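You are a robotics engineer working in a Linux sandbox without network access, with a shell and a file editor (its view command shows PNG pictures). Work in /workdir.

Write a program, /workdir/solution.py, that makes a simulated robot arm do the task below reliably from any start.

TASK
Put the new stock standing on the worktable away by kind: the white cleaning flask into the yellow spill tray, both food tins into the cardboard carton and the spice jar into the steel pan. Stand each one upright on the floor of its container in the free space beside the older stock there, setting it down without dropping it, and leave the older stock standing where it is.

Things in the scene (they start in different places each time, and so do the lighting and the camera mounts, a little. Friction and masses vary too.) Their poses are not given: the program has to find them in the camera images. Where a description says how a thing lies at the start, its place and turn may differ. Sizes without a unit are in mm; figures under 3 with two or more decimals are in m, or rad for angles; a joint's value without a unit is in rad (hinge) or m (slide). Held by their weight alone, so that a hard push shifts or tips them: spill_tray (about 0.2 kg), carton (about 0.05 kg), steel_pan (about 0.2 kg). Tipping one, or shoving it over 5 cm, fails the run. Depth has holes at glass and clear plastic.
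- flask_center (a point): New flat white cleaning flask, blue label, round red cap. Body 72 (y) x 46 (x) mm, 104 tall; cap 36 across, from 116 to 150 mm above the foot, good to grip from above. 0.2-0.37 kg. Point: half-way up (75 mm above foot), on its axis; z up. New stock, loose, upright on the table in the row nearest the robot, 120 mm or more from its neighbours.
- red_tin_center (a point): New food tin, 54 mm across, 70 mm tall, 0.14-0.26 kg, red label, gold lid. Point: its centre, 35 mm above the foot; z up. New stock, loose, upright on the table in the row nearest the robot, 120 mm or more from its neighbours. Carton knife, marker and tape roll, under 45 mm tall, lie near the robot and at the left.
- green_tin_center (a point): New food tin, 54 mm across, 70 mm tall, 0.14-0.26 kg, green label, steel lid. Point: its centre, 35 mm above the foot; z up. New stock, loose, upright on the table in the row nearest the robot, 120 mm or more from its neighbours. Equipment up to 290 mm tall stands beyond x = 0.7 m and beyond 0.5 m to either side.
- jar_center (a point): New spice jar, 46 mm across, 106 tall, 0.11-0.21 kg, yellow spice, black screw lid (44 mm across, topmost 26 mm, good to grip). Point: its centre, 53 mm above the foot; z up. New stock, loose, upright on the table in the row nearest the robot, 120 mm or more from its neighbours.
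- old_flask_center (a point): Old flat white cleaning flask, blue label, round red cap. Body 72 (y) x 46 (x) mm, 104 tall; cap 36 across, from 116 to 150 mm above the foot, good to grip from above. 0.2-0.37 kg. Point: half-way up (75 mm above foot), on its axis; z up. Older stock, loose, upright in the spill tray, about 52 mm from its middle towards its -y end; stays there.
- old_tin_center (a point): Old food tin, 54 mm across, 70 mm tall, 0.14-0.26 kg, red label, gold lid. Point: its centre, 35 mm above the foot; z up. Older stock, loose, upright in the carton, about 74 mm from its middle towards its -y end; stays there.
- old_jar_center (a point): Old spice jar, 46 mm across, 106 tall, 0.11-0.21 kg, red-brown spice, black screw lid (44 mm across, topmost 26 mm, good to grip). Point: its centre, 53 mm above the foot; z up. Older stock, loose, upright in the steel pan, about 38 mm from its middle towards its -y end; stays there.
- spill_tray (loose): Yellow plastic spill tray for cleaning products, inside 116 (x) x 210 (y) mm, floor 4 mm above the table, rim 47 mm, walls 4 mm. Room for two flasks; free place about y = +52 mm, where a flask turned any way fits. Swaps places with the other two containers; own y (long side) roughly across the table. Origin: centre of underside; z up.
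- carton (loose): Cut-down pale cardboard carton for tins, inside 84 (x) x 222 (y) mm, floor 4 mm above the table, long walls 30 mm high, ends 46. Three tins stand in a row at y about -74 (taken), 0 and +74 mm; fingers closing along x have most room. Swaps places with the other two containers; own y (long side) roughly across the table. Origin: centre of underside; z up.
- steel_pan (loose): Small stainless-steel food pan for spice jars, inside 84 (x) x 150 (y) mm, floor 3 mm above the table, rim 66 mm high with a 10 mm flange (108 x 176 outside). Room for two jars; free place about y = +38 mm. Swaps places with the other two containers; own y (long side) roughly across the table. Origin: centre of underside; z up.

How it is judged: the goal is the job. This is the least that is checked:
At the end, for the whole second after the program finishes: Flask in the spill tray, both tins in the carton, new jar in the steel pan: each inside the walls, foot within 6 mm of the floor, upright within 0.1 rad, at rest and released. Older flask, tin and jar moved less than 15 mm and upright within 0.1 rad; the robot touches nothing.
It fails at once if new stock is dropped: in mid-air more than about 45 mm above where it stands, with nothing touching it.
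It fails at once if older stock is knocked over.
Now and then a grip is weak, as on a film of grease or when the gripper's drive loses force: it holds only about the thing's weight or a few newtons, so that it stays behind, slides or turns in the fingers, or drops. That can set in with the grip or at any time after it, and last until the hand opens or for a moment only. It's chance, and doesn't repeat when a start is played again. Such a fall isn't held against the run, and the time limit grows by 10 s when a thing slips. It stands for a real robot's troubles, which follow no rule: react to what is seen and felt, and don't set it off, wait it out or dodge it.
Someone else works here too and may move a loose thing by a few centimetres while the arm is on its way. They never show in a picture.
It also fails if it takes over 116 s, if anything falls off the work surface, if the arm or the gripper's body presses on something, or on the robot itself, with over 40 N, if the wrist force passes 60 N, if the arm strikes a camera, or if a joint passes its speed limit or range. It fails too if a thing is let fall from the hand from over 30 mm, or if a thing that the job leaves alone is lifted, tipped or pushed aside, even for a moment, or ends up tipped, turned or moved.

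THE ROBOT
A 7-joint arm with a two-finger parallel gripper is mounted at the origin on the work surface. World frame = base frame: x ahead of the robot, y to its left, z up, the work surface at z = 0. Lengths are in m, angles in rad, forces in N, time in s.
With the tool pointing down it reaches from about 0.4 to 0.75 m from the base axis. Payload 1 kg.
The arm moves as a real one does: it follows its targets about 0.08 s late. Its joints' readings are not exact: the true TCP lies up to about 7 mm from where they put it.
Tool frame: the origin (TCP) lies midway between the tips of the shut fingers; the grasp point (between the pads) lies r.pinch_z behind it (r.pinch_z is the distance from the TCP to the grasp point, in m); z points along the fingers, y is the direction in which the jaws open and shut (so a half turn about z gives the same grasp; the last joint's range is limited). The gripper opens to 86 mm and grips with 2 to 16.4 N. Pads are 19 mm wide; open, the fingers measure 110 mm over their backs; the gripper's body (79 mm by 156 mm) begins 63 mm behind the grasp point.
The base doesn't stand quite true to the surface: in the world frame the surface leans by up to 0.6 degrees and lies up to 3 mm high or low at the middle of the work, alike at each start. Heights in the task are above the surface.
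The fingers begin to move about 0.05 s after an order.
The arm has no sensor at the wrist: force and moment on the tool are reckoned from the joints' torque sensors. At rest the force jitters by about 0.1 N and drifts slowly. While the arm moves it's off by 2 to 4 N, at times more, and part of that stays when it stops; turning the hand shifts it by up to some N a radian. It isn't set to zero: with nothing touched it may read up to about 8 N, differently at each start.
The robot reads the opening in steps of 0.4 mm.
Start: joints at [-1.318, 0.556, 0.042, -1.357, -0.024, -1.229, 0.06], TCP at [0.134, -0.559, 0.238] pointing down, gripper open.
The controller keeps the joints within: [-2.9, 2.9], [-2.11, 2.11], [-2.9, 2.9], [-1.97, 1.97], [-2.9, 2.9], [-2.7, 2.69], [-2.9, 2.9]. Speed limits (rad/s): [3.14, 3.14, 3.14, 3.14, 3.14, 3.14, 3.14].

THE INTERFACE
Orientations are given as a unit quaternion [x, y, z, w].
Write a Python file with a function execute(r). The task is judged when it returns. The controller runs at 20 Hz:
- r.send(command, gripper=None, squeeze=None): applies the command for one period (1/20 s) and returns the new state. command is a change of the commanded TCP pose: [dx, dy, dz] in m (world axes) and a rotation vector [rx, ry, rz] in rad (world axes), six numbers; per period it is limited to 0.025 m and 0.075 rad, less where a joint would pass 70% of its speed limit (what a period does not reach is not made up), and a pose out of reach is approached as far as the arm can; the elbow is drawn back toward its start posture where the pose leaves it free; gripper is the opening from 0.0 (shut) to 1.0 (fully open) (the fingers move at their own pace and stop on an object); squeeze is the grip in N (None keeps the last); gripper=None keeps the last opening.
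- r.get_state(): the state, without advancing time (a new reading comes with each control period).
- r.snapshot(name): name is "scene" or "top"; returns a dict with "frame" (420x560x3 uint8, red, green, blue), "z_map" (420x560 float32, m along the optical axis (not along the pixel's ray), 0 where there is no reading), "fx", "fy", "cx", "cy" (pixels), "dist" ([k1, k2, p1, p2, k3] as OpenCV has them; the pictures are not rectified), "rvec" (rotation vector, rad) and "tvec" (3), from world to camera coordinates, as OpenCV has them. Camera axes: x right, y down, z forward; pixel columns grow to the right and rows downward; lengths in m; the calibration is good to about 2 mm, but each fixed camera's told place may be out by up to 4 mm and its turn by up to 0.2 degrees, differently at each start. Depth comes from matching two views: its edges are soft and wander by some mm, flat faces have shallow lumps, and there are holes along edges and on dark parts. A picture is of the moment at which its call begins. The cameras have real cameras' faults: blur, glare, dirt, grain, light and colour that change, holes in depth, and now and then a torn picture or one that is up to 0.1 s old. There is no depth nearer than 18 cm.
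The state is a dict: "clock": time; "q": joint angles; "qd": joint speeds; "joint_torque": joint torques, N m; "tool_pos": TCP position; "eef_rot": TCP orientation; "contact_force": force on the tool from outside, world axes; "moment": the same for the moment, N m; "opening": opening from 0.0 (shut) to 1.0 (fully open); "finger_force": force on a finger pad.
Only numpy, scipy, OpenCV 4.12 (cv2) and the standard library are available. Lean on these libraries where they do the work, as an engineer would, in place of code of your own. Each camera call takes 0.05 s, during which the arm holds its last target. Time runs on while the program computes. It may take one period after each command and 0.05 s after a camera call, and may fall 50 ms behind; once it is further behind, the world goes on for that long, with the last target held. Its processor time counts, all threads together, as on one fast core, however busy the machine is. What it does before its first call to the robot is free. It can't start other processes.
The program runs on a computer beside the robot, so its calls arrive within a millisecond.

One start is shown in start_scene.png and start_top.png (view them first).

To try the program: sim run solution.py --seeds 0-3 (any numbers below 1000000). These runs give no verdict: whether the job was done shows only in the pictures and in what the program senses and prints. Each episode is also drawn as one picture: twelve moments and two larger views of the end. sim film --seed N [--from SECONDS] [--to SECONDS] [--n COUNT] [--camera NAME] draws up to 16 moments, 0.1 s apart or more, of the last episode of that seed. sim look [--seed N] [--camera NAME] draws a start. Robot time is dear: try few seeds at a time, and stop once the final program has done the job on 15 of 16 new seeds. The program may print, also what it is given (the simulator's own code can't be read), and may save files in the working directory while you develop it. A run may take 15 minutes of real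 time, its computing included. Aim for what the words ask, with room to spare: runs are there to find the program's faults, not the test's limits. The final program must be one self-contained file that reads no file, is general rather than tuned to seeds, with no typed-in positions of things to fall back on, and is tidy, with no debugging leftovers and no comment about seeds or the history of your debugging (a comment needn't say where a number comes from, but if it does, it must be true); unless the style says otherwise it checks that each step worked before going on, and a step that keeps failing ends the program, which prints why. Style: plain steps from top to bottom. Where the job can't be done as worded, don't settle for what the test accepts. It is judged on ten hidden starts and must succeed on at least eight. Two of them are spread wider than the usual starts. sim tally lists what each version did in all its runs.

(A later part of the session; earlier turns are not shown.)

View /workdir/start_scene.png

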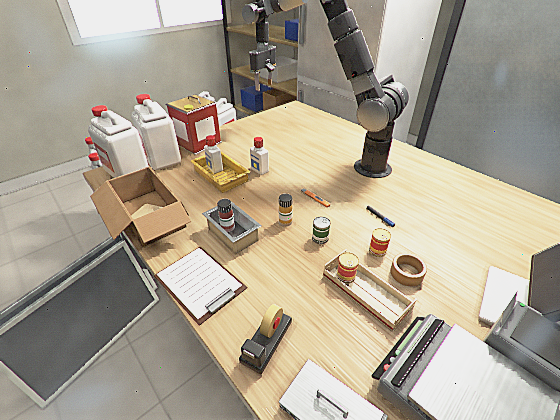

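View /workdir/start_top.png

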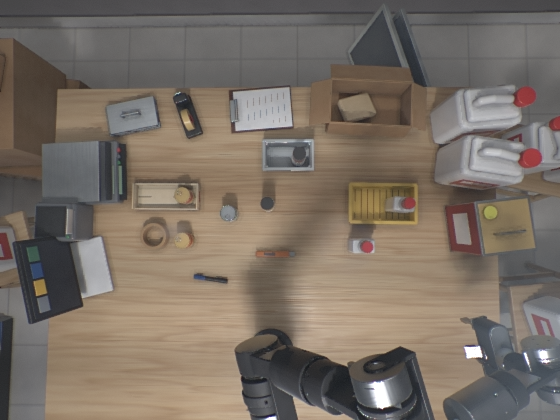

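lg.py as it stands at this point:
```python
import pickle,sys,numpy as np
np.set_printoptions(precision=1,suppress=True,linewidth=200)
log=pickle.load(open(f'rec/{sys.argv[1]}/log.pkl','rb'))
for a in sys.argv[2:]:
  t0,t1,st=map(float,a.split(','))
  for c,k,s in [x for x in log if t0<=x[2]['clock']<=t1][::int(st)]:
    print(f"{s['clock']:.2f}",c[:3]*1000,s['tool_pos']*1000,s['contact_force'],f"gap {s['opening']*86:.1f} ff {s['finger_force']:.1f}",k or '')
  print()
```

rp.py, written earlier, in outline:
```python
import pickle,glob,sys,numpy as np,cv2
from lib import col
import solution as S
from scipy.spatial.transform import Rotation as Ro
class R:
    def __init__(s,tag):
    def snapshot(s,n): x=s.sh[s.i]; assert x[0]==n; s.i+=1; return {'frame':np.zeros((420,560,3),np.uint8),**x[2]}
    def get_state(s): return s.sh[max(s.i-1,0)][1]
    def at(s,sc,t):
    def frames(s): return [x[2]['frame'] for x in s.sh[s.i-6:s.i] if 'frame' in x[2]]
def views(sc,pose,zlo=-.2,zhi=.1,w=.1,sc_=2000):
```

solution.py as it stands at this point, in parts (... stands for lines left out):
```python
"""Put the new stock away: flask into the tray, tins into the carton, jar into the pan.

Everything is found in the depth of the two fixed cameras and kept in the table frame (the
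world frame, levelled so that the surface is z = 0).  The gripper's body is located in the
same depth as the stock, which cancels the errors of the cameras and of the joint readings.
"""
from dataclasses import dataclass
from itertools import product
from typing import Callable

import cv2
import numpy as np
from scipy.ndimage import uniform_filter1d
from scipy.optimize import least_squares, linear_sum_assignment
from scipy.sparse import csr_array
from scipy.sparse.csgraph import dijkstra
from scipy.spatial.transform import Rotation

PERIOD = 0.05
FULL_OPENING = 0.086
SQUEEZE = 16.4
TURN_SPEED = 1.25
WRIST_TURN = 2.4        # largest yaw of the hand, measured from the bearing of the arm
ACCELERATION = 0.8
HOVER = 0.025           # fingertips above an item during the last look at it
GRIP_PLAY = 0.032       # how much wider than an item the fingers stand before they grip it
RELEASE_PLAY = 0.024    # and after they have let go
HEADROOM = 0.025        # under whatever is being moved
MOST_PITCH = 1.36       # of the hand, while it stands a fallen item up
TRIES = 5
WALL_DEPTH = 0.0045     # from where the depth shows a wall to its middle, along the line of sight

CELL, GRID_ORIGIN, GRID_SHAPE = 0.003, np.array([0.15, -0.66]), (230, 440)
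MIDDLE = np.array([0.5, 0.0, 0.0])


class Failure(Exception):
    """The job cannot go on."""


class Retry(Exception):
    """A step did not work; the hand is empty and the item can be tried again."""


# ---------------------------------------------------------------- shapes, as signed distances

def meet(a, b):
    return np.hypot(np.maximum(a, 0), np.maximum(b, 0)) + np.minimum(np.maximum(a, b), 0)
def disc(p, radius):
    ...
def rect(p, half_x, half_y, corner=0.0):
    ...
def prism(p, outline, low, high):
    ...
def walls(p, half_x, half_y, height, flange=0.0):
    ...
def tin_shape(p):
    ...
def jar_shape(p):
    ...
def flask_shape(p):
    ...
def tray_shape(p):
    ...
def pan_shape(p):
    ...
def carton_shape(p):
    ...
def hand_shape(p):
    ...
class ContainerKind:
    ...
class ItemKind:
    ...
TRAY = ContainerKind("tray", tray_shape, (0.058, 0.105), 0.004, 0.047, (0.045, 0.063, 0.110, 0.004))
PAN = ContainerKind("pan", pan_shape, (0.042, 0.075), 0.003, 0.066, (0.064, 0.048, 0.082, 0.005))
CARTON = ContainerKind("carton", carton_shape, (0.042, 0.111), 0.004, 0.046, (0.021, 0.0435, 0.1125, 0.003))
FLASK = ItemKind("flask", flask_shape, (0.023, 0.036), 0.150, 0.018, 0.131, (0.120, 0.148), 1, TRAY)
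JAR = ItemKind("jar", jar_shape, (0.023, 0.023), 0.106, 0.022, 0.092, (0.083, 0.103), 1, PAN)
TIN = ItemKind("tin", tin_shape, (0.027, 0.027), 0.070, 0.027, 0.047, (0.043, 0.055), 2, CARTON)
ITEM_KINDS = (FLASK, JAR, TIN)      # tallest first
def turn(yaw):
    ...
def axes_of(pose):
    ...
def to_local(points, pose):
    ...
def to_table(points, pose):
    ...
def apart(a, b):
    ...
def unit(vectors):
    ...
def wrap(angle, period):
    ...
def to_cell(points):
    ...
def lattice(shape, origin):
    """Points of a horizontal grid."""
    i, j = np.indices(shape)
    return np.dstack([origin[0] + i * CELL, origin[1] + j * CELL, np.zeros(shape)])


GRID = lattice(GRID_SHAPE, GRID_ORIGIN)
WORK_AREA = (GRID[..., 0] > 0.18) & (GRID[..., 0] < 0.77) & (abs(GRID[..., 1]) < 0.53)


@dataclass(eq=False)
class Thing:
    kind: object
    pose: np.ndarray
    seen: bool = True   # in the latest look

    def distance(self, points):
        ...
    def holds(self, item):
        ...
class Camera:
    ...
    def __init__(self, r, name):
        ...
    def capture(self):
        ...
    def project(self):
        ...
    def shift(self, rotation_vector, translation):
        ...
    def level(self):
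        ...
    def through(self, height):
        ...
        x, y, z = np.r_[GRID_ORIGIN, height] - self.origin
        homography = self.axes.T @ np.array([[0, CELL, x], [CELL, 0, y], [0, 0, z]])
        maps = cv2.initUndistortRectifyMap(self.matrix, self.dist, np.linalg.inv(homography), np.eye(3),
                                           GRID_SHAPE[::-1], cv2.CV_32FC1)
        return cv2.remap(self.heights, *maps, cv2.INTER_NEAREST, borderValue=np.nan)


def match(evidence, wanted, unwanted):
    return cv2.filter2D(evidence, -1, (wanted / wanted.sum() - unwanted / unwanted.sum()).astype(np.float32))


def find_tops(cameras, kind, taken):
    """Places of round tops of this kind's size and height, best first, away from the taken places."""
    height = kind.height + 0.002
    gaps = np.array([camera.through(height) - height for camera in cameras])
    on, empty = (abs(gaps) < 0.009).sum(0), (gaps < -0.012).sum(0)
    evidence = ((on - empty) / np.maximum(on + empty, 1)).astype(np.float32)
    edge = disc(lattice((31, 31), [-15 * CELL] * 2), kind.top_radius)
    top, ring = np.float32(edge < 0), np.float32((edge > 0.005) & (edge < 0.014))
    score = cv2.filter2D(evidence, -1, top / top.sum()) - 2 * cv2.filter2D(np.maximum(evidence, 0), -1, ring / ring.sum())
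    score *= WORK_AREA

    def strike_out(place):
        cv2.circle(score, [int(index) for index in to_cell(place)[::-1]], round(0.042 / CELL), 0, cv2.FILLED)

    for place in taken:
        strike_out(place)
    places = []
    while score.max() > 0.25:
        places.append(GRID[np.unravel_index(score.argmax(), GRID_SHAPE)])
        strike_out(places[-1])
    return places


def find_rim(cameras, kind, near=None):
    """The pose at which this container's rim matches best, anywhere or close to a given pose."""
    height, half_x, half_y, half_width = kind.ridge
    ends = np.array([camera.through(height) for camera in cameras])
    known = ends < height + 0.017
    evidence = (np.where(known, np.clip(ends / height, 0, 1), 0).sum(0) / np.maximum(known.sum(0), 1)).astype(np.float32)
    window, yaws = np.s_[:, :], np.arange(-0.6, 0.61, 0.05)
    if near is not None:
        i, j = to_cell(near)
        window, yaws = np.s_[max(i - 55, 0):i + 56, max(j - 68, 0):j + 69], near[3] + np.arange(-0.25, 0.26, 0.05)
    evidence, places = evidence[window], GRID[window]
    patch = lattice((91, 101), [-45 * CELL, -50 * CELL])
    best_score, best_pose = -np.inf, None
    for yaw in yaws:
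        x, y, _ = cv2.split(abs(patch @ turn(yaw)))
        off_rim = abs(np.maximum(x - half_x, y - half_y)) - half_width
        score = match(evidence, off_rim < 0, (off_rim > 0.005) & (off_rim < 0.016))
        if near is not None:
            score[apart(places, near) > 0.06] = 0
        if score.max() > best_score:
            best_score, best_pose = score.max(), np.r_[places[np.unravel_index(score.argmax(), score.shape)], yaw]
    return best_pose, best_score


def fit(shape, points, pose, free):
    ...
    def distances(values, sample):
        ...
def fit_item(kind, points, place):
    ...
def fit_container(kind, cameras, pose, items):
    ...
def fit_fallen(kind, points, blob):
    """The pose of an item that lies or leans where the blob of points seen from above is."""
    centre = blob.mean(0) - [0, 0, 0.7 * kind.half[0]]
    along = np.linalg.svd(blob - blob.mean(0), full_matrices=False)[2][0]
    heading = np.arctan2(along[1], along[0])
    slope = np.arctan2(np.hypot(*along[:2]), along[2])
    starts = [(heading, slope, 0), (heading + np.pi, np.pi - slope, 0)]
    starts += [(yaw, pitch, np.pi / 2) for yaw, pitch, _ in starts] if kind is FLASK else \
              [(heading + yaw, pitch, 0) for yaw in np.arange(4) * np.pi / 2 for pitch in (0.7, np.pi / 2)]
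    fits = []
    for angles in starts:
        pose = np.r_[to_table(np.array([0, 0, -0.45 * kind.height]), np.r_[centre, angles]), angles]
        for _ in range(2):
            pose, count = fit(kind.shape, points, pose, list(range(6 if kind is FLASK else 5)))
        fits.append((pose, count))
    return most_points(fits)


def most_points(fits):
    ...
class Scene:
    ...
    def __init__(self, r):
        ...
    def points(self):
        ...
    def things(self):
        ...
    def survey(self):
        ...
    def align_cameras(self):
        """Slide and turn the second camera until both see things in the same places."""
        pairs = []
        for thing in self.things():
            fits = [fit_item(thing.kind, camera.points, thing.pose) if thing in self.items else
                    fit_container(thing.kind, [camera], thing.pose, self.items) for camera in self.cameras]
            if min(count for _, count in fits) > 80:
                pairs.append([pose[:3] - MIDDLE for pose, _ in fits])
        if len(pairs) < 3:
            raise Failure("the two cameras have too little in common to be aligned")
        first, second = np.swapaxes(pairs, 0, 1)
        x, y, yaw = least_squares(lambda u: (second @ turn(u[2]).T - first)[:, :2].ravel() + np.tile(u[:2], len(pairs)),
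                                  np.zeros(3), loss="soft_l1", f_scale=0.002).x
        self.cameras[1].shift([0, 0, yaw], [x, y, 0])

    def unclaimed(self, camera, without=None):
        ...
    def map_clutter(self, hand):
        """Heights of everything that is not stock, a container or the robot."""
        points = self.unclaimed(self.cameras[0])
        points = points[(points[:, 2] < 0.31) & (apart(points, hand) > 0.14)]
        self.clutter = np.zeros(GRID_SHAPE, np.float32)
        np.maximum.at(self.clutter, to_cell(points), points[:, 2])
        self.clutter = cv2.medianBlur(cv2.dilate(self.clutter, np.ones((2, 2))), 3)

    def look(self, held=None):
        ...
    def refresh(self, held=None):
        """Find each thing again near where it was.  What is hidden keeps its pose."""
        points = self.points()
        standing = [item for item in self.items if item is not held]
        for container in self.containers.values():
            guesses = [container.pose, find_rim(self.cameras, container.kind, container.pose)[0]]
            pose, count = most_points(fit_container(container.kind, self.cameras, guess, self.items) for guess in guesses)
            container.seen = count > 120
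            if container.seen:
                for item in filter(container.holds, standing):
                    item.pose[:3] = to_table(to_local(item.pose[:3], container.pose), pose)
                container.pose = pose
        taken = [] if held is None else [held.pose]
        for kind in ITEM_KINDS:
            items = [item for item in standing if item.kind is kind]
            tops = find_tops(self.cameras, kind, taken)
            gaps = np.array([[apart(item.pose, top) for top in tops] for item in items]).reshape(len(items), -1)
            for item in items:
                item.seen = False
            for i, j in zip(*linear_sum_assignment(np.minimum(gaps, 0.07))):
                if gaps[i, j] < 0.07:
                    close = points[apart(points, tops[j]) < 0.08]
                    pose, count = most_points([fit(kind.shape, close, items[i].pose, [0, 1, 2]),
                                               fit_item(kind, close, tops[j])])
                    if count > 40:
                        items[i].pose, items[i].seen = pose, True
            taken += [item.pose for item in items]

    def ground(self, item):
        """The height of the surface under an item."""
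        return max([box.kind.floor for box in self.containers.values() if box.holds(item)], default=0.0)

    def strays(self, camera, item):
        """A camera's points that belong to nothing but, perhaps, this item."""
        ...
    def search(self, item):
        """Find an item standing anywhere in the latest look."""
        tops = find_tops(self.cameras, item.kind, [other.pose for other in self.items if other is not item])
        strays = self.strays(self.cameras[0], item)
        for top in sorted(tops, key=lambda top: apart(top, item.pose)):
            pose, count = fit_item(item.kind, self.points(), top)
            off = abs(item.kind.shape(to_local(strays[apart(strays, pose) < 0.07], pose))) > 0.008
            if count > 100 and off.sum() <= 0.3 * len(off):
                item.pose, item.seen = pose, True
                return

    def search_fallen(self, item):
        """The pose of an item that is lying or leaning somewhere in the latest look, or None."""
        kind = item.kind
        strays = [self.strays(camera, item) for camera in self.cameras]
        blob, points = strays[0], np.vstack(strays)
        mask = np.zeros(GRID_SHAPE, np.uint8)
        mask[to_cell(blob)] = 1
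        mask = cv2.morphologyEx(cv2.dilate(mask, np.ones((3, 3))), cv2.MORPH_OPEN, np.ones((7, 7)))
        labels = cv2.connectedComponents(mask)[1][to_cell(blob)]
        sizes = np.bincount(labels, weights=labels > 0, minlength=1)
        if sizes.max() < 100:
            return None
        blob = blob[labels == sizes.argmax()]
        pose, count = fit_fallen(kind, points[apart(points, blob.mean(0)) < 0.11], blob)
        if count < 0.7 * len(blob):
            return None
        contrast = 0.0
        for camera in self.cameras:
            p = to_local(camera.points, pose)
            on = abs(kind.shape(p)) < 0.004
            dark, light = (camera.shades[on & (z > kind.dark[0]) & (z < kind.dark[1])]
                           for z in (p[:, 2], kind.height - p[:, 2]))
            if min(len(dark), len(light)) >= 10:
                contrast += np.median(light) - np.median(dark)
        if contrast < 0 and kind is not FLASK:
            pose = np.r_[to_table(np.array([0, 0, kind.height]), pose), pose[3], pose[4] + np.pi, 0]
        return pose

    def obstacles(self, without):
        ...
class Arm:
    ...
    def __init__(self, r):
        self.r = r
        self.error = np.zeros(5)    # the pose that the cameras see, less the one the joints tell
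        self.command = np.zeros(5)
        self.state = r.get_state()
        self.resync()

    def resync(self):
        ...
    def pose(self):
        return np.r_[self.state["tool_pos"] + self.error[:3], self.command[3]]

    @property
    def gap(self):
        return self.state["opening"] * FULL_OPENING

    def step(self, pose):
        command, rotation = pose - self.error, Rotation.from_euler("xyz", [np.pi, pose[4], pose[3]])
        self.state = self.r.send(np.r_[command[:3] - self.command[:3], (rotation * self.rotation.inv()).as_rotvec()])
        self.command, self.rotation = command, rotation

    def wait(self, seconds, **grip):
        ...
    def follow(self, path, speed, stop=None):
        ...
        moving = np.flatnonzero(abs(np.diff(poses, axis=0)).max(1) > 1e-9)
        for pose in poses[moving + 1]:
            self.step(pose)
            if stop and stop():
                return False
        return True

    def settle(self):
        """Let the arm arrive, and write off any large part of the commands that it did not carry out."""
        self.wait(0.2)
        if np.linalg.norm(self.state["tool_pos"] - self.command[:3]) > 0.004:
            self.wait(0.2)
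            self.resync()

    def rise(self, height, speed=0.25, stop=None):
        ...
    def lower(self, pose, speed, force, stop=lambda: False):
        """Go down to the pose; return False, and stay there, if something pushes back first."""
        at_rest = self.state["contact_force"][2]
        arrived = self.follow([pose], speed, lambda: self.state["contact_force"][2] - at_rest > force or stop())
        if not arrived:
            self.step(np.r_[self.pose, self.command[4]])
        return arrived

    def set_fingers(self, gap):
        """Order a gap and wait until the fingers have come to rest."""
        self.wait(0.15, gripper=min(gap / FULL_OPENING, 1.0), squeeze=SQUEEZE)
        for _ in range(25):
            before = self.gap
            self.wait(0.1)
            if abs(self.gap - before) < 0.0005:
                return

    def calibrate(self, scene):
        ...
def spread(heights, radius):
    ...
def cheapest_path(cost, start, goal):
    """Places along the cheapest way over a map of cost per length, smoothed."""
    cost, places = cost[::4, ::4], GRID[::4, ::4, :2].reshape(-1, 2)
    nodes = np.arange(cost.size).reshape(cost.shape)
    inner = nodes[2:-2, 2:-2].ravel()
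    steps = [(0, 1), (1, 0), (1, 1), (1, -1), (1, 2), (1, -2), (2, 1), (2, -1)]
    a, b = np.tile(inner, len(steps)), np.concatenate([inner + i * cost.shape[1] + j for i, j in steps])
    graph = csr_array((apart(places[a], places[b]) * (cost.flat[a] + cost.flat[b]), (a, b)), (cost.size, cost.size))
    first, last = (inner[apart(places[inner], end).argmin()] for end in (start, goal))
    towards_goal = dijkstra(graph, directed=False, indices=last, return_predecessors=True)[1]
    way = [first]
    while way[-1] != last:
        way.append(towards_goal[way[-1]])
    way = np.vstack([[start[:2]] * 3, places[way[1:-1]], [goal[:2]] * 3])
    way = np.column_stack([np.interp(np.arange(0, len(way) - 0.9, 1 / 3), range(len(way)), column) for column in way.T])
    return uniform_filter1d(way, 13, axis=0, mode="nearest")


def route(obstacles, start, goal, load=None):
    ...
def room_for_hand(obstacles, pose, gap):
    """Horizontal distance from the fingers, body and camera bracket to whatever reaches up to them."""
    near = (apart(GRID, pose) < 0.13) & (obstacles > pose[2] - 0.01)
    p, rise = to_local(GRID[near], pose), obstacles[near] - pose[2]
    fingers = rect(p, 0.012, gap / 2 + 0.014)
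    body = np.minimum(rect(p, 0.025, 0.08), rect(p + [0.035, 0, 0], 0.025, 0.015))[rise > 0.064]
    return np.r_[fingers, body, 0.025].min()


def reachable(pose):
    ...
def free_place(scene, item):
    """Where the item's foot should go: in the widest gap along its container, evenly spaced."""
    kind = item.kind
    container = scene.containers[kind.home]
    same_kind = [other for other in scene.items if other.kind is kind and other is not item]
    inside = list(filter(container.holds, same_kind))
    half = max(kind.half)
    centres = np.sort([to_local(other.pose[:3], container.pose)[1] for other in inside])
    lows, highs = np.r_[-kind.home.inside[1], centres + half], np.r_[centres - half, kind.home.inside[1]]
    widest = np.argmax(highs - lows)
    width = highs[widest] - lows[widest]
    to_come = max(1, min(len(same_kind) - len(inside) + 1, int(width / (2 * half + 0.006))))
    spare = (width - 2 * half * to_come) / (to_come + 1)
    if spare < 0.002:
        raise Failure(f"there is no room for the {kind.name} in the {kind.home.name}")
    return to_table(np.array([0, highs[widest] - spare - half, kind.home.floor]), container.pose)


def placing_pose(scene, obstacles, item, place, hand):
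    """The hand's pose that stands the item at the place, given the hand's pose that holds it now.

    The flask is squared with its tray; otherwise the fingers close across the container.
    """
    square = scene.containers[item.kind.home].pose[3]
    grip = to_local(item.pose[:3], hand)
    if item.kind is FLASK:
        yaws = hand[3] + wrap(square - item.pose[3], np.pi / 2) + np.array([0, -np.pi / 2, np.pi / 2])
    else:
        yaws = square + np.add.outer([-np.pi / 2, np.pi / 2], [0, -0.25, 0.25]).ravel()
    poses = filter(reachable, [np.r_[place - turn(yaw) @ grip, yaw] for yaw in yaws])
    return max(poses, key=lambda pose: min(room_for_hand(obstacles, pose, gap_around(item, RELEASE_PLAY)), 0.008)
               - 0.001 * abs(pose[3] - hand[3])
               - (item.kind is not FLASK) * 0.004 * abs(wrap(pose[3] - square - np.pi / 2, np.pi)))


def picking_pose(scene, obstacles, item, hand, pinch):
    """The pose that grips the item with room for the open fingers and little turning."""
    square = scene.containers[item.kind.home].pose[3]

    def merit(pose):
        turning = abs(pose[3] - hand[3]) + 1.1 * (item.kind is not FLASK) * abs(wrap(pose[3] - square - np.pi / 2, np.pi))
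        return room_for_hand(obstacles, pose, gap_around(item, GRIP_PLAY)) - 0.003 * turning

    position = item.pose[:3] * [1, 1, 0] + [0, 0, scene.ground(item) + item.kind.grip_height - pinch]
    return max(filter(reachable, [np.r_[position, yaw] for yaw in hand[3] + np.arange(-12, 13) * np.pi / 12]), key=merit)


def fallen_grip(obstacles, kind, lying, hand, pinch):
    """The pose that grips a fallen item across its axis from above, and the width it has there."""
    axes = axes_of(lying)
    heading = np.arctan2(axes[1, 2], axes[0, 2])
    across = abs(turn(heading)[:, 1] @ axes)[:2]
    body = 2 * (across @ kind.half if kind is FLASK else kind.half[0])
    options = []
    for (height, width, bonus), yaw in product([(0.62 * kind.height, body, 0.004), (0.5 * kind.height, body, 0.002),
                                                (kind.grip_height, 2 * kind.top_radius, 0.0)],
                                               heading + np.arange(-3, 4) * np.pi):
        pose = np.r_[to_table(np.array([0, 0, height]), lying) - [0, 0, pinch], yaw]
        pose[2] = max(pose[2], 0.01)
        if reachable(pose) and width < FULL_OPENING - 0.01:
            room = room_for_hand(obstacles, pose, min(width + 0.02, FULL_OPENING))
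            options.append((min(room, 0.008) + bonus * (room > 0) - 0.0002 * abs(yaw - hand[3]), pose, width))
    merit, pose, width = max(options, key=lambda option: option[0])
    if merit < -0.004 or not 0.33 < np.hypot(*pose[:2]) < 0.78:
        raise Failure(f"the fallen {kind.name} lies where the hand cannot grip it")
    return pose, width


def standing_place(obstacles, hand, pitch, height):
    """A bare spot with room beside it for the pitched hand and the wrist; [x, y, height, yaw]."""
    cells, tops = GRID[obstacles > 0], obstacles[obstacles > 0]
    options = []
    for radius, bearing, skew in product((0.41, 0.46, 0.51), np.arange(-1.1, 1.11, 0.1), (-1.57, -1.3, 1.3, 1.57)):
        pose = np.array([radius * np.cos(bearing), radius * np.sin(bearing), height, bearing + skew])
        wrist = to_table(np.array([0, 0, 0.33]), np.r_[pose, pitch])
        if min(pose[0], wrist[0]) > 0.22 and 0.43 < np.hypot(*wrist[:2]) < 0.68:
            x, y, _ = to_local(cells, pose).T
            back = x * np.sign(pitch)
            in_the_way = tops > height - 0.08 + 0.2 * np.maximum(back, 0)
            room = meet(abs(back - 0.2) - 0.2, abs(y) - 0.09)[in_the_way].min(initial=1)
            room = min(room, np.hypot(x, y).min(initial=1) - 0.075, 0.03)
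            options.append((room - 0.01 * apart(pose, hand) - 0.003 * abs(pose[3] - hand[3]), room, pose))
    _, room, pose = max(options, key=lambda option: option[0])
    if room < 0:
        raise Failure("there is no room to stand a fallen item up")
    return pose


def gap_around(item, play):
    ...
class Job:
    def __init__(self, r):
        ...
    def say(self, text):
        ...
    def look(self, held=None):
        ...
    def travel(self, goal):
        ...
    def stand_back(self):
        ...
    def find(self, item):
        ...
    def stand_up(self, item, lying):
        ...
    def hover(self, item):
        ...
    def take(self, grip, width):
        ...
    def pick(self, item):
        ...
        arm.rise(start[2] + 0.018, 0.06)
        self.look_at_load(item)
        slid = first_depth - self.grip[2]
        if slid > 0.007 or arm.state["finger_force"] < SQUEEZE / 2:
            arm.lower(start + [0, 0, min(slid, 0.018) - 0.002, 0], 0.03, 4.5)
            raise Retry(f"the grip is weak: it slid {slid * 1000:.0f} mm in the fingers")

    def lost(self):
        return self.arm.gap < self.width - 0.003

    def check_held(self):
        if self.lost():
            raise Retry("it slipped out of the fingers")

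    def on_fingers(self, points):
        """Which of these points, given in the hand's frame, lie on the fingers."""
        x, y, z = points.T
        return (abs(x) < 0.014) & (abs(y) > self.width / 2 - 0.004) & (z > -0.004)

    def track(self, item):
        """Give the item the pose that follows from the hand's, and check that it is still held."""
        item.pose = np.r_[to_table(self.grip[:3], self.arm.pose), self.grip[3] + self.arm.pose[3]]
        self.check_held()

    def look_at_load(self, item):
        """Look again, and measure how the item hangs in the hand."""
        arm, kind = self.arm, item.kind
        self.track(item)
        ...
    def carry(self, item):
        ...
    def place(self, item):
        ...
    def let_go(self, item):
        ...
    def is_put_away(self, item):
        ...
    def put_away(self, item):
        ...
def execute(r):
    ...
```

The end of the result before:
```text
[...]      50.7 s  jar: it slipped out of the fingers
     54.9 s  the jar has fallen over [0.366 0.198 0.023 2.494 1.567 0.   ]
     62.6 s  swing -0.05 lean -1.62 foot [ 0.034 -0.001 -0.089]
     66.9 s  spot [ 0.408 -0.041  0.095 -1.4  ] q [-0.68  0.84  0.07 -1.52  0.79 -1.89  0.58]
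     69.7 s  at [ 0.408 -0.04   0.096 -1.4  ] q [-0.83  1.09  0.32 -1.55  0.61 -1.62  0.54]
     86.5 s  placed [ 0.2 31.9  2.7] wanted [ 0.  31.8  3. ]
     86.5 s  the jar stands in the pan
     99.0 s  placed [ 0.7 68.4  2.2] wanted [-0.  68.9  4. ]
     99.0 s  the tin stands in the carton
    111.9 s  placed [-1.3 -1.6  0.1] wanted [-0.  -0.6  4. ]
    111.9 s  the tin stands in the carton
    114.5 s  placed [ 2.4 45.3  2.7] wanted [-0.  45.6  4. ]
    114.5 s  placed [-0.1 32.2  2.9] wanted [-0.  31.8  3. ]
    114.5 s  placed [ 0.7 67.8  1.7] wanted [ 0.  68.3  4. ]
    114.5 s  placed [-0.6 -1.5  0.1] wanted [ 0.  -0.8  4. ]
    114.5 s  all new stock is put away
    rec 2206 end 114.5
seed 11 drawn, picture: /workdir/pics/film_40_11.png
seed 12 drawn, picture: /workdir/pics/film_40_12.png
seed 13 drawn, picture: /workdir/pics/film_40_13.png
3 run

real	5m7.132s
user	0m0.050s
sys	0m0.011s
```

```bash
cd /workdir; sim film --seed 13 --from 66 --to 75 --n 12; python3 lg.py 9011 50,50.1,1 >/dev/null; ls pics | grep part
```

View /workdir/pics/part_2_13.png

```text
picture: /workdir/pics/part_2_13.png
part_0_12.png
part_1_10.png
part_2_13.png
```

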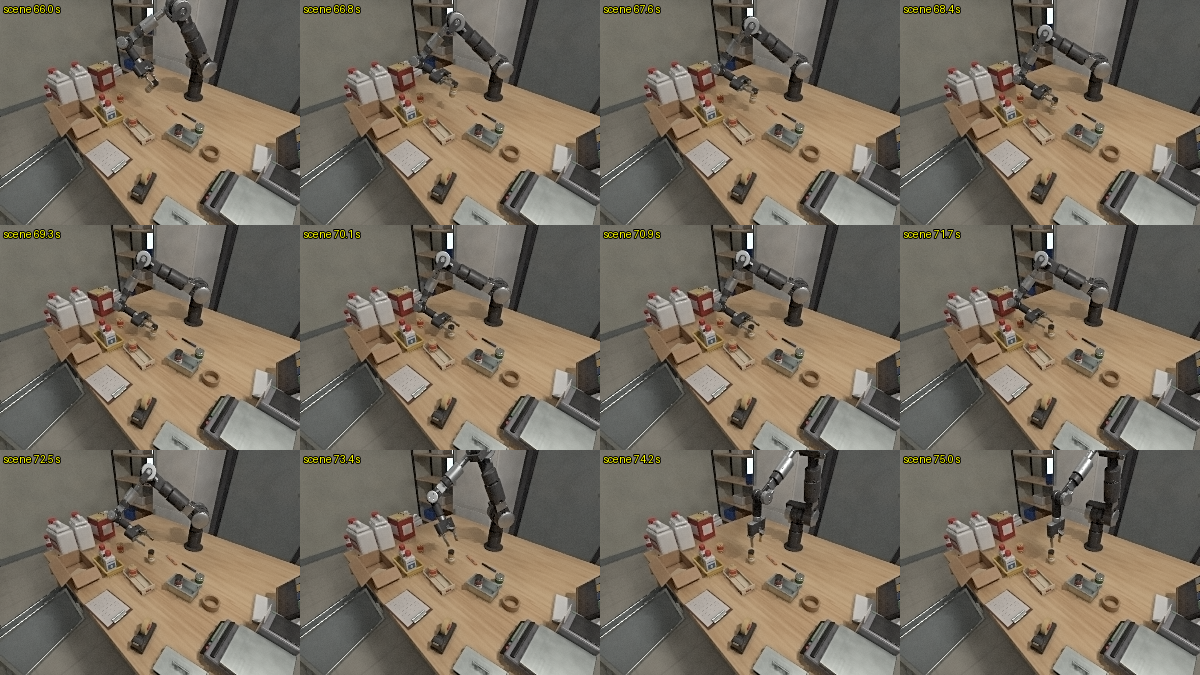

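```bash
cd /workdir; cat > v2_.py <<'E'
from rp import *
from scipy.optimize import least_squares
log=pickle.load(open('rec/2206/log.pkl','rb'))[::10]
Q=np.array([s['q'] for _,_,s in log]); T=np.array([s['tool_pos'] for _,_,s in log])
def fk(u,sg):
    R=Ro.identity(len(Q)); p=np.zeros((len(Q),3))+[0,0,u[0]]
    for i in range(7):
        R=R*Ro.from_rotvec(np.outer(Q[:,i],[0,0,1] if i%2==0 else [0,sg[i//2],0]))
        if i in (2,4,6): p=p+R.apply([0,0,u[i//2]])
    return p
f=least_squares(lambda u:(fk(u,(1,-1,-1))-T).ravel(),[.3,.4,.4,.3]); print(f.x*1000,abs(f.fun).max())
r=R('2206'); sc=S.Scene(r); ims=[]
for t in (16,27,80):
    p=r.at(sc,t); im=np.zeros((700,900,3),np.uint8)
    T=S.to_local(sc.points(),p); P=np.vstack([c.cloud.reshape(-1,3) for c in sc.cameras]); T=S.to_local(P[np.isfinite(P[:,0])],p); T=T[(np.hypot(T[:,0],T[:,1])<.14)&(T[:,2]>0)&(T[:,2]<.46)]
    print(t,[(z,int(np.percentile(np.hypot(*T[(T[:,2]>z/1e3)&(T[:,2]<z/1e3+.03)][:,:2].T),90)*1000)) for z in range(170,440,30) if ((T[:,2]>z/1e3)&(T[:,2]<z/1e3+.03)).sum()>5])
E
python3 v2_.py
```

```text
[281.3 407.8 360.3 263.3] 0.0683840513670923
16 [(170, 42), (200, 34), (230, 36), (260, 93), (290, 96), (320, 92), (350, 79), (380, 108), (410, 122)]
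27 [(170, 47), (200, 35), (230, 35), (260, 94), (290, 98), (320, 96), (350, 131), (380, 134), (410, 139)]
80 [(170, 44), (200, 34), (230, 34), (260, 92), (290, 98), (320, 93), (350, 82), (380, 111), (410, 123)]
```

```bash
cd /workdir; cp solution.py v3.py; python3 - <<'E'
s=open('solution.py').read()
def sub(a,b,new):
    global s
    i=s.index(a); j=s.index(b,i) if b else len(s); s=s[:i]+new+s[j:]
def rep(a,b):
    global s
    assert s.count(a)==1,(a,s.count(a)); s=s.replace(a,b)
sub('"""Put the new','from dataclasses','''"""Put the new stock away: flask into the tray, tins into the carton, jar into the pan.

Each item is looked at again, picked up, carried low, and set down by touch; see execute() and
put_away() at the end.  Things are found by their shape in the depth of the two fixed cameras
and kept in the table frame: the world frame, levelled so that the surface is z = 0.  The
gripper's body is located in the same depth, which cancels the errors of cameras and joints.
"""
''')
sub("PERIOD = ","CELL, GRID","""PERIOD = 0.05
FULL_OPENING = 0.086
SQUEEZE = 16.4
ACCELERATION = 0.8
TURN_SPEED = 1.25
WRIST_TURN = 2.4        # largest yaw of the hand, measured from the bearing of the arm
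MOST_PITCH = 1.36       # of the hand, while it stands a fallen item up
BUMP_FORCE = 7.0        # ends a quick descent
TOUCH_FORCE = 4.5       # ends a slow one
HOVER = 0.025           # fingertips above an item during the last look at it
HEADROOM = 0.025        # under whatever is being moved
GRIP_PLAY = 0.032       # how much wider than an item the fingers stand before they grip it
RELEASE_PLAY = 0.024    # and after they have let go
WALL_DEPTH = 0.0045     # from where the depth shows a wall to its middle, along the line of sight
TRIES = 5

""")
rep('"""A step did not work; the hand is empty and the item can be tried again."""','"""A step did not work, but the hand may open and the item can be tried again."""')
rep('''    seen: bool = True   # in the latest look
''','''    seen: bool = True           # standing, in the latest look
    in_hand: np.ndarray = None  # its pose in the hand's frame, when it was last held
''')
rep('''def match(evidence, wanted, unwanted):
    return cv2.filter2D(evidence, -1, (wanted / wanted.sum() - unwanted / unwanted.sum()).astype(np.float32))


''','')
rep('''        score = match(evidence, off_rim < 0, (off_rim > 0.005) & (off_rim < 0.016))
''','''        rim, beside = np.float32(off_rim < 0), np.float32((off_rim > 0.005) & (off_rim < 0.016))
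        score = cv2.filter2D(evidence, -1, rim / rim.sum() - beside / beside.sum())
''')
rep('''    evidence = (np.where(known, np.clip(ends / height, 0, 1), 0).sum(0) / np.maximum(known.sum(0), 1)).astype(np.float32)
''','''    evidence = np.float32(np.where(known, np.clip(ends / height, 0, 1), 0).sum(0) / np.maximum(known.sum(0), 1))
''')
rep('''    score = cv2.filter2D(evidence, -1, top / top.sum()) - 2 * cv2.filter2D(np.maximum(evidence, 0), -1, ring / ring.sum())
    score *= WORK_AREA
''','''    score = WORK_AREA * (cv2.filter2D(evidence, -1, top / top.sum())
                         - 2 * cv2.filter2D(np.maximum(evidence, 0), -1, ring / ring.sum()))
''')
sub("    starts += [(yaw, pitch, np.pi / 2)","    fits = []",'''    if kind is FLASK:
        starts += [(yaw, pitch, np.pi / 2) for yaw, pitch, _ in starts]
    else:
        starts += [(heading + yaw, pitch, 0) for yaw in np.arange(4) * np.pi / 2 for pitch in (0.7, np.pi / 2)]
''')
sub("        x, y, yaw = least_squares(lambda u: (second","        self.cameras[1].shift",'''        x, y, yaw = least_squares(lambda u: ((second @ turn(u[2]).T - first)[:, :2] + u[:2]).ravel(),
                                  np.zeros(3), loss="soft_l1", f_scale=0.002).x
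''')
rep('''        points = self.unclaimed(self.cameras[0])
        points = points[(points[:, 2] < 0.31)''','''        above, beside = (self.unclaimed(camera) for camera in self.cameras)
        holes = cv2.morphologyEx(np.uint8(np.isnan(self.cameras[0].through(0.02))), cv2.MORPH_OPEN, np.ones((4, 4)))
        points = np.vstack([above, beside[holes[to_cell(beside)] > 0]])
        points = points[(points[:, 2] < 0.31)''')
rep('''            pose, count = most_points(fit_container(container.kind, self.cameras, guess, self.items) for guess in guesses)
''','''            pose, count = most_points(fit_container(container.kind, self.cameras, guess, self.items)
                                      for guess in guesses)
''')
rep('''    def ground(self''','''    def home(self, item):
        return self.containers[item.kind.home]

    def ground(self''')
rep("for top in sorted(tops, key=lambda top: apart(top, item.pose)):","for top in sorted(tops, key=lambda top: apart(top, item.pose)) + [item.pose * [1, 1, 0, 1]]:")
rep("        contrast = 0.0\n","        contrast = 0.0      # a tin or a jar shows which end is up only by its shades\n")
rep('''        self.command = np.zeros(5)
''','''        self.command = np.zeros(5)
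        self.last_step = np.zeros(5)
        self.width = 0.0            # of what the fingers closed on
''')
rep('''    def step(self, pose):''','''    def lost(self):
        return self.gap < self.width - 0.003

    def weak(self):
        return self.state["finger_force"] < SQUEEZE / 2

    def check_held(self):
        if self.lost():
            raise Retry("it slipped out of the fingers")

    def on_fingers(self, points):
        """Which of these points, given in the hand's frame, lie on the closed fingers."""
        x, y, z = points.T
        return (abs(x) < 0.014) & (abs(y) > self.width / 2 - 0.004) & (z > -0.004)

    def step(self, pose):''')
rep("        self.command, self.rotation = command, rotation\n","        self.last_step, self.command, self.rotation = command - self.command, command, rotation\n")
rep('''    def settle(self):''','''    def brake(self):
        """Come gently to rest after a move was cut short."""
        velocity = self.last_step
        for share in (0.85, 0.7, 0.5, 0.3, 0.15):
            self.step(self.command + self.error + share * velocity)

    def settle(self):''')
rep("self.command[:3]) > 0.004:","self.command[:3]) > 0.003:")
sub("    def set_fingers(","        for _ in range(25)",'''    def set_down(self, pose, doubt=0.008):
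        """Lower what is held until it is felt to stand, which should be within doubt of the pose."""
        if self.lower(np.r_[pose[:2], min(pose[2] + doubt + 0.002, self.pose[2]), pose[3:]], 0.1, BUMP_FORCE, self.lost):
            self.wait(0.1)
            self.lower(np.r_[pose[:2], pose[2] - doubt, pose[3:]], 0.025, TOUCH_FORCE, self.lost)

    def line_up(self, pose):
        """Make the last small move before a descent, and see that the arm has got there."""
        self.follow([pose], 0.1)
        self.wait(0.1)
        if apart(self.pose, pose) > 0.006:
            self.settle()
            self.follow([pose], 0.1)
            self.wait(0.3)
            if apart(self.pose, pose) > 0.006:
                raise Failure(f"the arm cannot reach x = {pose[0]:.3f}, y = {pose[1]:.3f}")

    def set_fingers(self, gap):
        """Order a gap and wait until the fingers have come to rest."""
        self.wait(0.15, gripper=min(gap / FULL_OPENING, 1.0), squeeze=SQUEEZE)
''')
rep('''    way = np.column_stack([np.interp(np.arange(0, len(way) - 0.9, 1 / 3), range(len(way)), column) for column in way.T])
''','''    thirds = np.arange(3 * len(way) - 2) / 3
    way = np.column_stack([np.interp(thirds, range(len(way)), column) for column in way.T])
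''')
rep("(obstacles > pose[2] - 0.01)","(obstacles > pose[2] - 0.005)")
s=s.replace("scene.containers[item.kind.home]","scene.home(item)").replace("    container = scene.containers[kind.home]\n","    container = scene.home(item)\n")
sub("def placing_pose","def picking_pose",'''def placing_pose(scene, obstacles, item, hand):
    """The hand's pose that stands the held item in its free place.

    The flask is squared with its tray; otherwise the fingers close across the container.
    """
    square, place = scene.home(item).pose[3], free_place(scene, item)
    if item.kind is FLASK:
        yaws = hand[3] + wrap(square - item.pose[3], np.pi / 2) + np.array([0, -np.pi / 2, np.pi / 2])
    else:
        yaws = square + np.add.outer([-np.pi / 2, np.pi / 2], [0, -0.25, 0.25]).ravel()

    def merit(pose):
        room = room_for_hand(obstacles, pose, 2 * item.kind.top_radius + RELEASE_PLAY)
        return min(room, 0.008) - 0.001 * abs(pose[3] - hand[3]) - 0.004 * askew(item, pose[3], square)

    return max(filter(reachable, [np.r_[place - turn(yaw) @ item.in_hand[:3], yaw] for yaw in yaws]), key=merit)


def askew(item, yaw, square):
    """How far the fingers are from closing across the item's container, where that matters."""
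    return 0.0 if item.kind is FLASK else abs(wrap(yaw - square - np.pi / 2, np.pi))


''')
sub("        turning = abs(pose[3]","def fallen_grip",'''        turning = abs(pose[3] - hand[3]) + 1.1 * askew(item, pose[3], square)
        return room_for_hand(obstacles, pose, 2 * item.kind.top_radius + GRIP_PLAY) - 0.003 * turning

    position = np.r_[item.pose[:2], scene.ground(item) + item.kind.grip_height - pinch]
    yaws = hand[3] + np.arange(-12, 13) * np.pi / 12
    return max(filter(reachable, [np.r_[position, yaw] for yaw in yaws]), key=merit)


''')
sub("    options = []\n    for (height, width, bonus)",None,'''    holds = [(0.62 * kind.height, body), (kind.grip_height, 2 * kind.top_radius), (0.45 * kind.height, body)]
    if kind is not FLASK:
        holds[:2] = holds[1::-1]
    options = []
    for rank, (height, width) in enumerate(holds):
        for yaw, lift in product(heading + np.arange(-3, 4) * np.pi, (0.0, 0.007)):
            pose = np.r_[to_table(np.array([0, 0, height]), lying) + [0, 0, lift - pinch], yaw]
            pose[2] = max(pose[2], 0.01)
            if reachable(pose) and width < FULL_OPENING - 0.01 and 0.33 < np.hypot(*pose[:2]) < 0.78:
                room = room_for_hand(obstacles, pose, min(width + 0.02, FULL_OPENING))
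                merit = min(room, 0.006) - 0.001 * rank - 0.3 * lift - 0.0002 * abs(yaw - hand[3])
                options += [(merit, pose, width)] if room > -0.003 else []
    if not options:
        raise Failure(f"the fallen {kind.name} lies where the hand cannot grip it")
    return max(options, key=lambda option: option[0])[1:]


def standing_place(obstacles, hand, pitch, height):
    """A bare spot with room beside it for the pitched hand and the wrist; [x, y, height, yaw]."""
    to_anything = cv2.distanceTransform(np.uint8(obstacles == 0), cv2.DIST_L2, 5) * CELL
    to_tall = cv2.distanceTransform(np.uint8(obstacles < max(height - 0.05, 0.001)), cv2.DIST_L2, 5) * CELL
    options = []
    for radius, bearing, skew, side in product(np.arange(0.4, 0.63, 0.03), np.arange(-1.1, 1.11, 0.06),
                                               np.arange(1.0, 2.2, 0.19), (-1, 1)):
        pose = np.array([radius * np.cos(bearing), radius * np.sin(bearing), height, bearing + side * skew])
        spine = to_table(np.outer([0.1, 0.15, 0.2, 0.25, 0.3], [np.sin(pitch), 0, 0]), pose)
        if min(pose[0], spine[-1, 0]) > 0.2 and 0.42 < np.hypot(*spine[-1, :2]) < 0.68:
            room = min(to_anything[to_cell(pose)] - 0.06, to_tall[to_cell(spine)].min() - 0.095)
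            effort = 0.01 * apart(pose, hand) + 0.003 * abs(pose[3] - hand[3]) + 0.01 * abs(skew - np.pi / 2)
            options += [(min(room, 0.025) - effort, pose)] if room > 0 else []
    if not options:
        raise Failure("there is no room to stand a fallen item up")
    return max(options, key=lambda option: option[0])[1]


# ---------------------------------------------------------------- small steps

def say(arm, text):
    print(f"{arm.r.get_state()['clock']:5.1f} s  {text}")


def look(arm, scene, held=None):
    arm.settle()
    scene.look(held)
    arm.calibrate(scene)


def travel(arm, scene, goal):
    """Take the empty hand to a pose, over everything on the way."""
    path = route(scene.obstacles(None), arm.pose, goal)
    if path[0, 2] > arm.pose[2] + 0.005:
        arm.rise(path[0, 2])
    arm.follow(path, 0.38)
    arm.follow([goal], 0.25)


def stand_back(arm, scene):
    """Look with the arm out of both cameras' way."""
    x, y, _, yaw = arm.pose
    bearing = np.arctan2(y, x)
    bearing = max(bearing - 0.8, -1.0) if bearing > -0.4 else bearing + 0.8
    yaw = np.clip(yaw, bearing - WRIST_TURN, bearing + WRIST_TURN)
    travel(arm, scene, np.array([0.42 * np.cos(bearing), 0.42 * np.sin(bearing), 0.24, yaw]))
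    look(arm, scene)


def grasp(arm, grip, width):
    """Lower the open fingers to the gripping pose and close them on something of this width."""
    arm.line_up(np.r_[grip[:2], min(arm.pose[2], grip[2] + 0.05), grip[3]])
    if not arm.lower(grip, 0.08, BUMP_FORCE):
        raise Retry("the fingers met something on the way down")
    arm.wait(0.1)
    arm.set_fingers(0.0)
    arm.width = arm.gap
    if abs(arm.width - width) > 0.006:
        raise Retry(f"the fingers closed to {arm.width * 1000:.0f} mm")
    if arm.weak():
        raise Retry("the grip is weak")


def let_go(arm, item):
    """Open the fingers, unless they are open already, and lift them clear."""
    width = 2 * item.kind.top_radius
    if arm.state["finger_force"] > 0.5 or arm.gap < width + 0.01:
        arm.set_fingers(max(arm.gap, width) + RELEASE_PLAY)
    arm.rise(item.kind.height + HOVER + 0.015, 0.2)


def track(arm, item):
    """Give the held item the pose that follows from the hand's, and check that it is still held."""
    item.pose = np.r_[to_table(item.in_hand[:3], arm.pose), item.in_hand[3] + arm.pose[3]]
    arm.check_held()


def note_hold(arm, item):
    item.in_hand = np.r_[to_local(item.pose[:3], arm.pose), item.pose[3] - arm.pose[3]]


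def look_at_load(arm, scene, item):
    """Look again, and measure how the item hangs in the hand: first its top, then its sides."""
    kind = item.kind
    track(arm, item)
    look(arm, scene, item)
    track(arm, item)
    points = scene.points()
    points = points[apart(points, item.pose) < 0.06]
    local = to_local(points, arm.pose)
    z = local[:, 2]
    top = z[(disc(local, kind.top_radius) < -0.006) & (z > -0.015) & (z < item.in_hand[2] + kind.height + 0.008)]
    if len(top) >= 8:
        item.pose[2] = min(item.pose[2], arm.pose[2] + np.median(top) - kind.height + 0.003)
    pose, count = fit(kind.shape, points[(z < 0.07) & ~arm.on_fingers(local)], item.pose,
                      [0, 1, 3] if kind is FLASK else [0, 1])
    if count > 60:
        item.pose = pose
    note_hold(arm, item)


# ---------------------------------------------------------------- after a fall

def measure_swing(arm, scene, kind, foot, axes):
    """A fallen item may swing between the pads when lifted.  Its foot and axis in the hand's frame now."""
    points = to_local(scene.points(), arm.pose)
    points = points[(disc(points, 0.16) < 0) & (points[:, 2] > -0.14) & (points[:, 2] < 0.07) & ~arm.on_fingers(points)]
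    pinch = np.array([0, 0, arm.r.pinch_z])
    swings = Rotation.from_rotvec(np.outer(np.arange(-1.5, 1.51, 0.05), [0, 1, 0])).as_matrix()
    swing = max(swings, key=lambda s: (abs(kind.shape(((points - pinch) @ s + pinch - foot) @ axes)) < 0.005).sum())
    return pinch + swing @ (foot - pinch), swing @ axes[:, 2]


def stand_up(arm, scene, item, lying):
    """Grip a fallen item from above, pitch the hand until it is upright, and stand it on the table."""
    kind, obstacles = item.kind, scene.obstacles(item)
    grip, width = fallen_grip(obstacles, kind, lying, arm.pose, arm.r.pinch_z)
    item.pose[:2] = grip[:2]
    arm.wait(PERIOD, gripper=min((width + 0.02) / FULL_OPENING, 1.0))
    travel(arm, scene, grip + [0, 0, 0.075, 0])
    look(arm, scene, item)
    grasp(arm, grip, width)
    arm.rise(FLASK.height + kind.height / 2 + HEADROOM + 0.01, 0.12, arm.lost)
    look(arm, scene, item)
    arm.check_held()

    foot, axis = measure_swing(arm, scene, kind, to_local(lying[:3], grip), turn(-grip[3]) @ axes_of(lying))
    lean = np.arctan2(axis[0], axis[2])
    pitch = np.clip(-lean, -MOST_PITCH, MOST_PITCH)     # it rights itself from what lean is left
    foot = Rotation.from_euler("y", pitch).apply(foot)
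    spot = standing_place(obstacles, arm.pose, pitch, max(kind.half) * abs(np.sin(lean + pitch)) - foot[2])
    above = np.r_[spot[:2], arm.pose[2], spot[3]]
    path = route(obstacles, arm.pose, above)
    path[:, 2] = np.maximum(path[:, 2], above[2])
    arm.follow(path, 0.2, arm.lost)
    arm.check_held()

    arm.follow([np.r_[above, pitch]], 0.2)
    arm.wait(0.2)
    arm.set_down(np.r_[spot, pitch], doubt=0.015)
    item.pose = np.r_[to_table(foot, arm.pose), 0]
    arm.set_fingers(FULL_OPENING)
    arm.wait(0.4)
    arm.follow([np.r_[to_table(np.array([0, 0, 0.06]), np.r_[arm.pose, pitch]), spot[3], pitch]], 0.1)
    arm.rise(kind.height + 0.06, 0.2)
    arm.follow([np.r_[spot[:2], kind.height + 0.06, spot[3]]], 0.2)
    look(arm, scene)
    if not item.seen:
        raise Retry("it is not seen standing where it was stood up")


def find(arm, scene, item):
    """Find an item that is not seen where it should be, and stand it up if it has fallen over."""
    for _ in range(2):
        stand_back(arm, scene)
        if not item.seen:
            scene.search(item)
        if item.seen:
            return
        lying = scene.search_fallen(item)
        if lying is not None:
            say(arm, f"the {item.kind.name} has fallen over")
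            stand_up(arm, scene, item, lying)
            return
    raise Failure(f"the {item.kind.name} cannot be found")


# ---------------------------------------------------------------- the job

def approach(arm, scene, item):
    """Bring the open hand over the item where it is now; return the pose that grips it."""
    for _ in range(TRIES):
        arm.wait(PERIOD, gripper=(2 * item.kind.top_radius + GRIP_PLAY) / FULL_OPENING)
        grip = picking_pose(scene, scene.obstacles(item), item, arm.pose, arm.r.pinch_z)
        above = np.r_[grip[:2], item.kind.height + HOVER, grip[3]]
        travel(arm, scene, above)
        look(arm, scene)
        if not item.seen:
            find(arm, scene, item)
            if apart(item.pose, grip) < 0.01:   # it was only hidden by the arm
                travel(arm, scene, above)
                arm.settle()
        if apart(item.pose, grip) < 0.01:
            return np.r_[item.pose[:2], grip[2:]]
        say(arm, f"the {item.kind.name} has been moved")
    raise Retry("it does not stay in its place")


def pick(arm, scene, item, grip):
    """Grip the item, lift it a little, and see that it has come along."""
    grasp(arm, grip, 2 * item.kind.top_radius)
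    item.pose[2] = scene.ground(item)
    note_hold(arm, item)
    start, depth, lift = arm.pose, item.in_hand[2], 0.018
    arm.rise(start[2] + lift, 0.06)
    look_at_load(arm, scene, item)
    slid = depth - item.in_hand[2]
    if slid > 0.007 or arm.weak():
        arm.lower(start + [0, 0, min(slid, lift) - 0.002, 0], 0.03, TOUCH_FORCE)
        raise Retry(f"the grip is weak; it slid {slid * 1000:.0f} mm in the fingers")


def carry(arm, scene, item):
    """Bring the item over its place.  If the grip weakens over bare table, stand it there instead."""
    kind, obstacles = item.kind, scene.obstacles(item)
    radius, depth = np.hypot(*kind.half) if kind is FLASK else kind.half[0], -item.in_hand[2]
    goal = placing_pose(scene, obstacles, item, arm.pose) + [0, 0, kind.home.rim + 0.015, 0]
    path = route(obstacles, arm.pose, goal, (radius, depth, kind.height))
    bare = spread(obstacles, radius + 0.02) == 0

    def trouble():
        return arm.lost() or (arm.weak() and bare[to_cell(arm.pose[:2] + 3 * arm.last_step[:2])])

    arrived = arm.rise(path[0, 2], 0.15, trouble) and arm.follow(path, 0.2, trouble)
    if not arrived:
        arm.brake()
        track(arm, item)
        arm.set_down(np.r_[arm.pose[:2], depth, arm.pose[3]])
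        track(arm, item)
        raise Retry("the grip became weak")
    track(arm, item)


def place(arm, scene, item):
    """Look again at the container and the load, then lower the item until it stands on the floor."""
    kind = item.kind
    for _ in range(TRIES):
        look_at_load(arm, scene, item)
        goal = placing_pose(scene, scene.obstacles(item), item, arm.pose)
        if apart(goal, arm.pose) > 0.012:
            say(arm, f"the free place in the {kind.home.name} has shifted")
            carry(arm, scene, item)
            continue
        above = np.r_[goal[:2], max(arm.pose[2], goal[2] + kind.home.rim + 0.008), goal[3]]
        arm.line_up(above)
        arm.set_down(goal)
        track(arm, item)
        if arm.pose[2] < goal[2] + 0.018:
            return
        say(arm, f"the {kind.name} met something above the floor")
        arm.rise(above[2], 0.1, arm.lost)
    raise Failure(f"the {kind.name} cannot be lowered into the {kind.home.name}")


def is_put_away(scene, item):
    """It is seen standing on its container's floor, and leaves room for any that is still to come."""
    home = scene.home(item)
    if not (item.seen and home.holds(item) and item.pose[2] < home.kind.floor + 0.006):
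        return False
    last = all(home.holds(other) for other in scene.items if other.kind is item.kind)
    return last or apart(item.pose, free_place(scene, item)) < 0.018


def put_away(arm, scene, item):
    kind = item.kind
    for tries_left in range(TRIES, -1, -1):
        try:
            if not item.seen:
                find(arm, scene, item)
            if is_put_away(scene, item):
                say(arm, f"the {kind.name} stands in the {kind.home.name}")
                return
            if not tries_left:
                break
            grip = approach(arm, scene, item)
            pick(arm, scene, item, grip)
            carry(arm, scene, item)
            place(arm, scene, item)
        except Retry as reason:
            say(arm, f"{kind.name}: {reason}")
        let_go(arm, item)
        look(arm, scene)
    raise Failure(f"the {kind.name} could not be put away in {TRIES} tries")


def execute(r):
    try:
        scene, arm = Scene(r), Arm(r)
        old = {item: item.pose.copy() for item in scene.items if scene.home(item).holds(item)}
        new = [item for item in scene.items if item not in old]

        # Tallest first, so that it hides and hinders the others least.
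        for kind in ITEM_KINDS:
            for item in sorted((item for item in new if item.kind is kind), key=lambda i: apart(i.pose, arm.pose)):
                put_away(arm, scene, item)

        stand_back(arm, scene)
        for item in new:
            if not is_put_away(scene, item):
                put_away(arm, scene, item)
        shift = max(apart(item.pose, pose) for item, pose in old.items())
        say(arm, f"all new stock is put away; {sum(item.seen for item in old)} of {len(old)} older items "
                 f"are seen standing, within {shift * 1000:.0f} mm of where they were")
    except Failure as reason:
        print(f"Stopped: {reason}")
''')
open('solution.py','w').write(s)
E
awk 'length>120{print FILENAME": "FNR}' solution.py; wc -l solution.py
cat > v4.py <<'E'
exec(open('off.py').read().split('ims=[]')[0])
for k in range(12):
    sc=S.Scene(R(k)); out=[]; t=time.time()
    for it in sc.items:
        if sc.home(it).holds(it): continue
        ob=sc.obstacles(it); h={'flask':.097,'jar':.092,'tin':.05}[it.kind.name]
        for p in (1.36,-1.36):
            try: S.standing_place(ob,it.pose,p,h); out.append('ok')
            except S.Failure: out.append('NO')
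        it.pose[:3]=S.free_place(sc,it)
    print(k,out,round((time.time()-t)/8,2))
E
OMP_NUM_THREADS=1 python3 v4.py
```

```text
solution.py: 634
1105 solution.py
0 ['ok', 'ok', 'ok', 'ok', 'ok', 'ok', 'ok', 'ok'] 0.21
1 ['ok', 'ok', 'ok', 'ok', 'ok', 'ok', 'ok', 'ok'] 0.19
2 ['ok', 'ok', 'ok', 'ok', 'ok', 'ok', 'ok', 'ok'] 0.18
3 ['ok', 'ok', 'ok', 'ok', 'ok', 'ok', 'ok', 'ok'] 0.21
4 ['ok', 'ok', 'ok', 'ok', 'ok', 'ok', 'ok', 'ok'] 0.2
5 ['ok', 'ok', 'ok', 'ok', 'ok', 'ok', 'ok', 'ok'] 0.21
6 ['ok', 'ok', 'ok', 'ok', 'ok', 'ok', 'ok', 'ok'] 0.2
7 ['ok', 'ok', 'ok', 'ok', 'ok', 'ok', 'ok', 'ok'] 0.21
8 ['ok', 'ok', 'ok', 'ok', 'ok', 'ok', 'ok', 'ok'] 0.2
9 ['ok', 'ok', 'ok', 'ok', 'ok', 'ok', 'ok', 'ok'] 0.22
10 ['ok', 'ok', 'ok', 'ok', 'ok', 'ok', 'ok', 'ok'] 0.21
11 ['ok', 'ok', 'ok', 'ok', 'ok', 'ok', 'ok', 'ok'] 0.19
```

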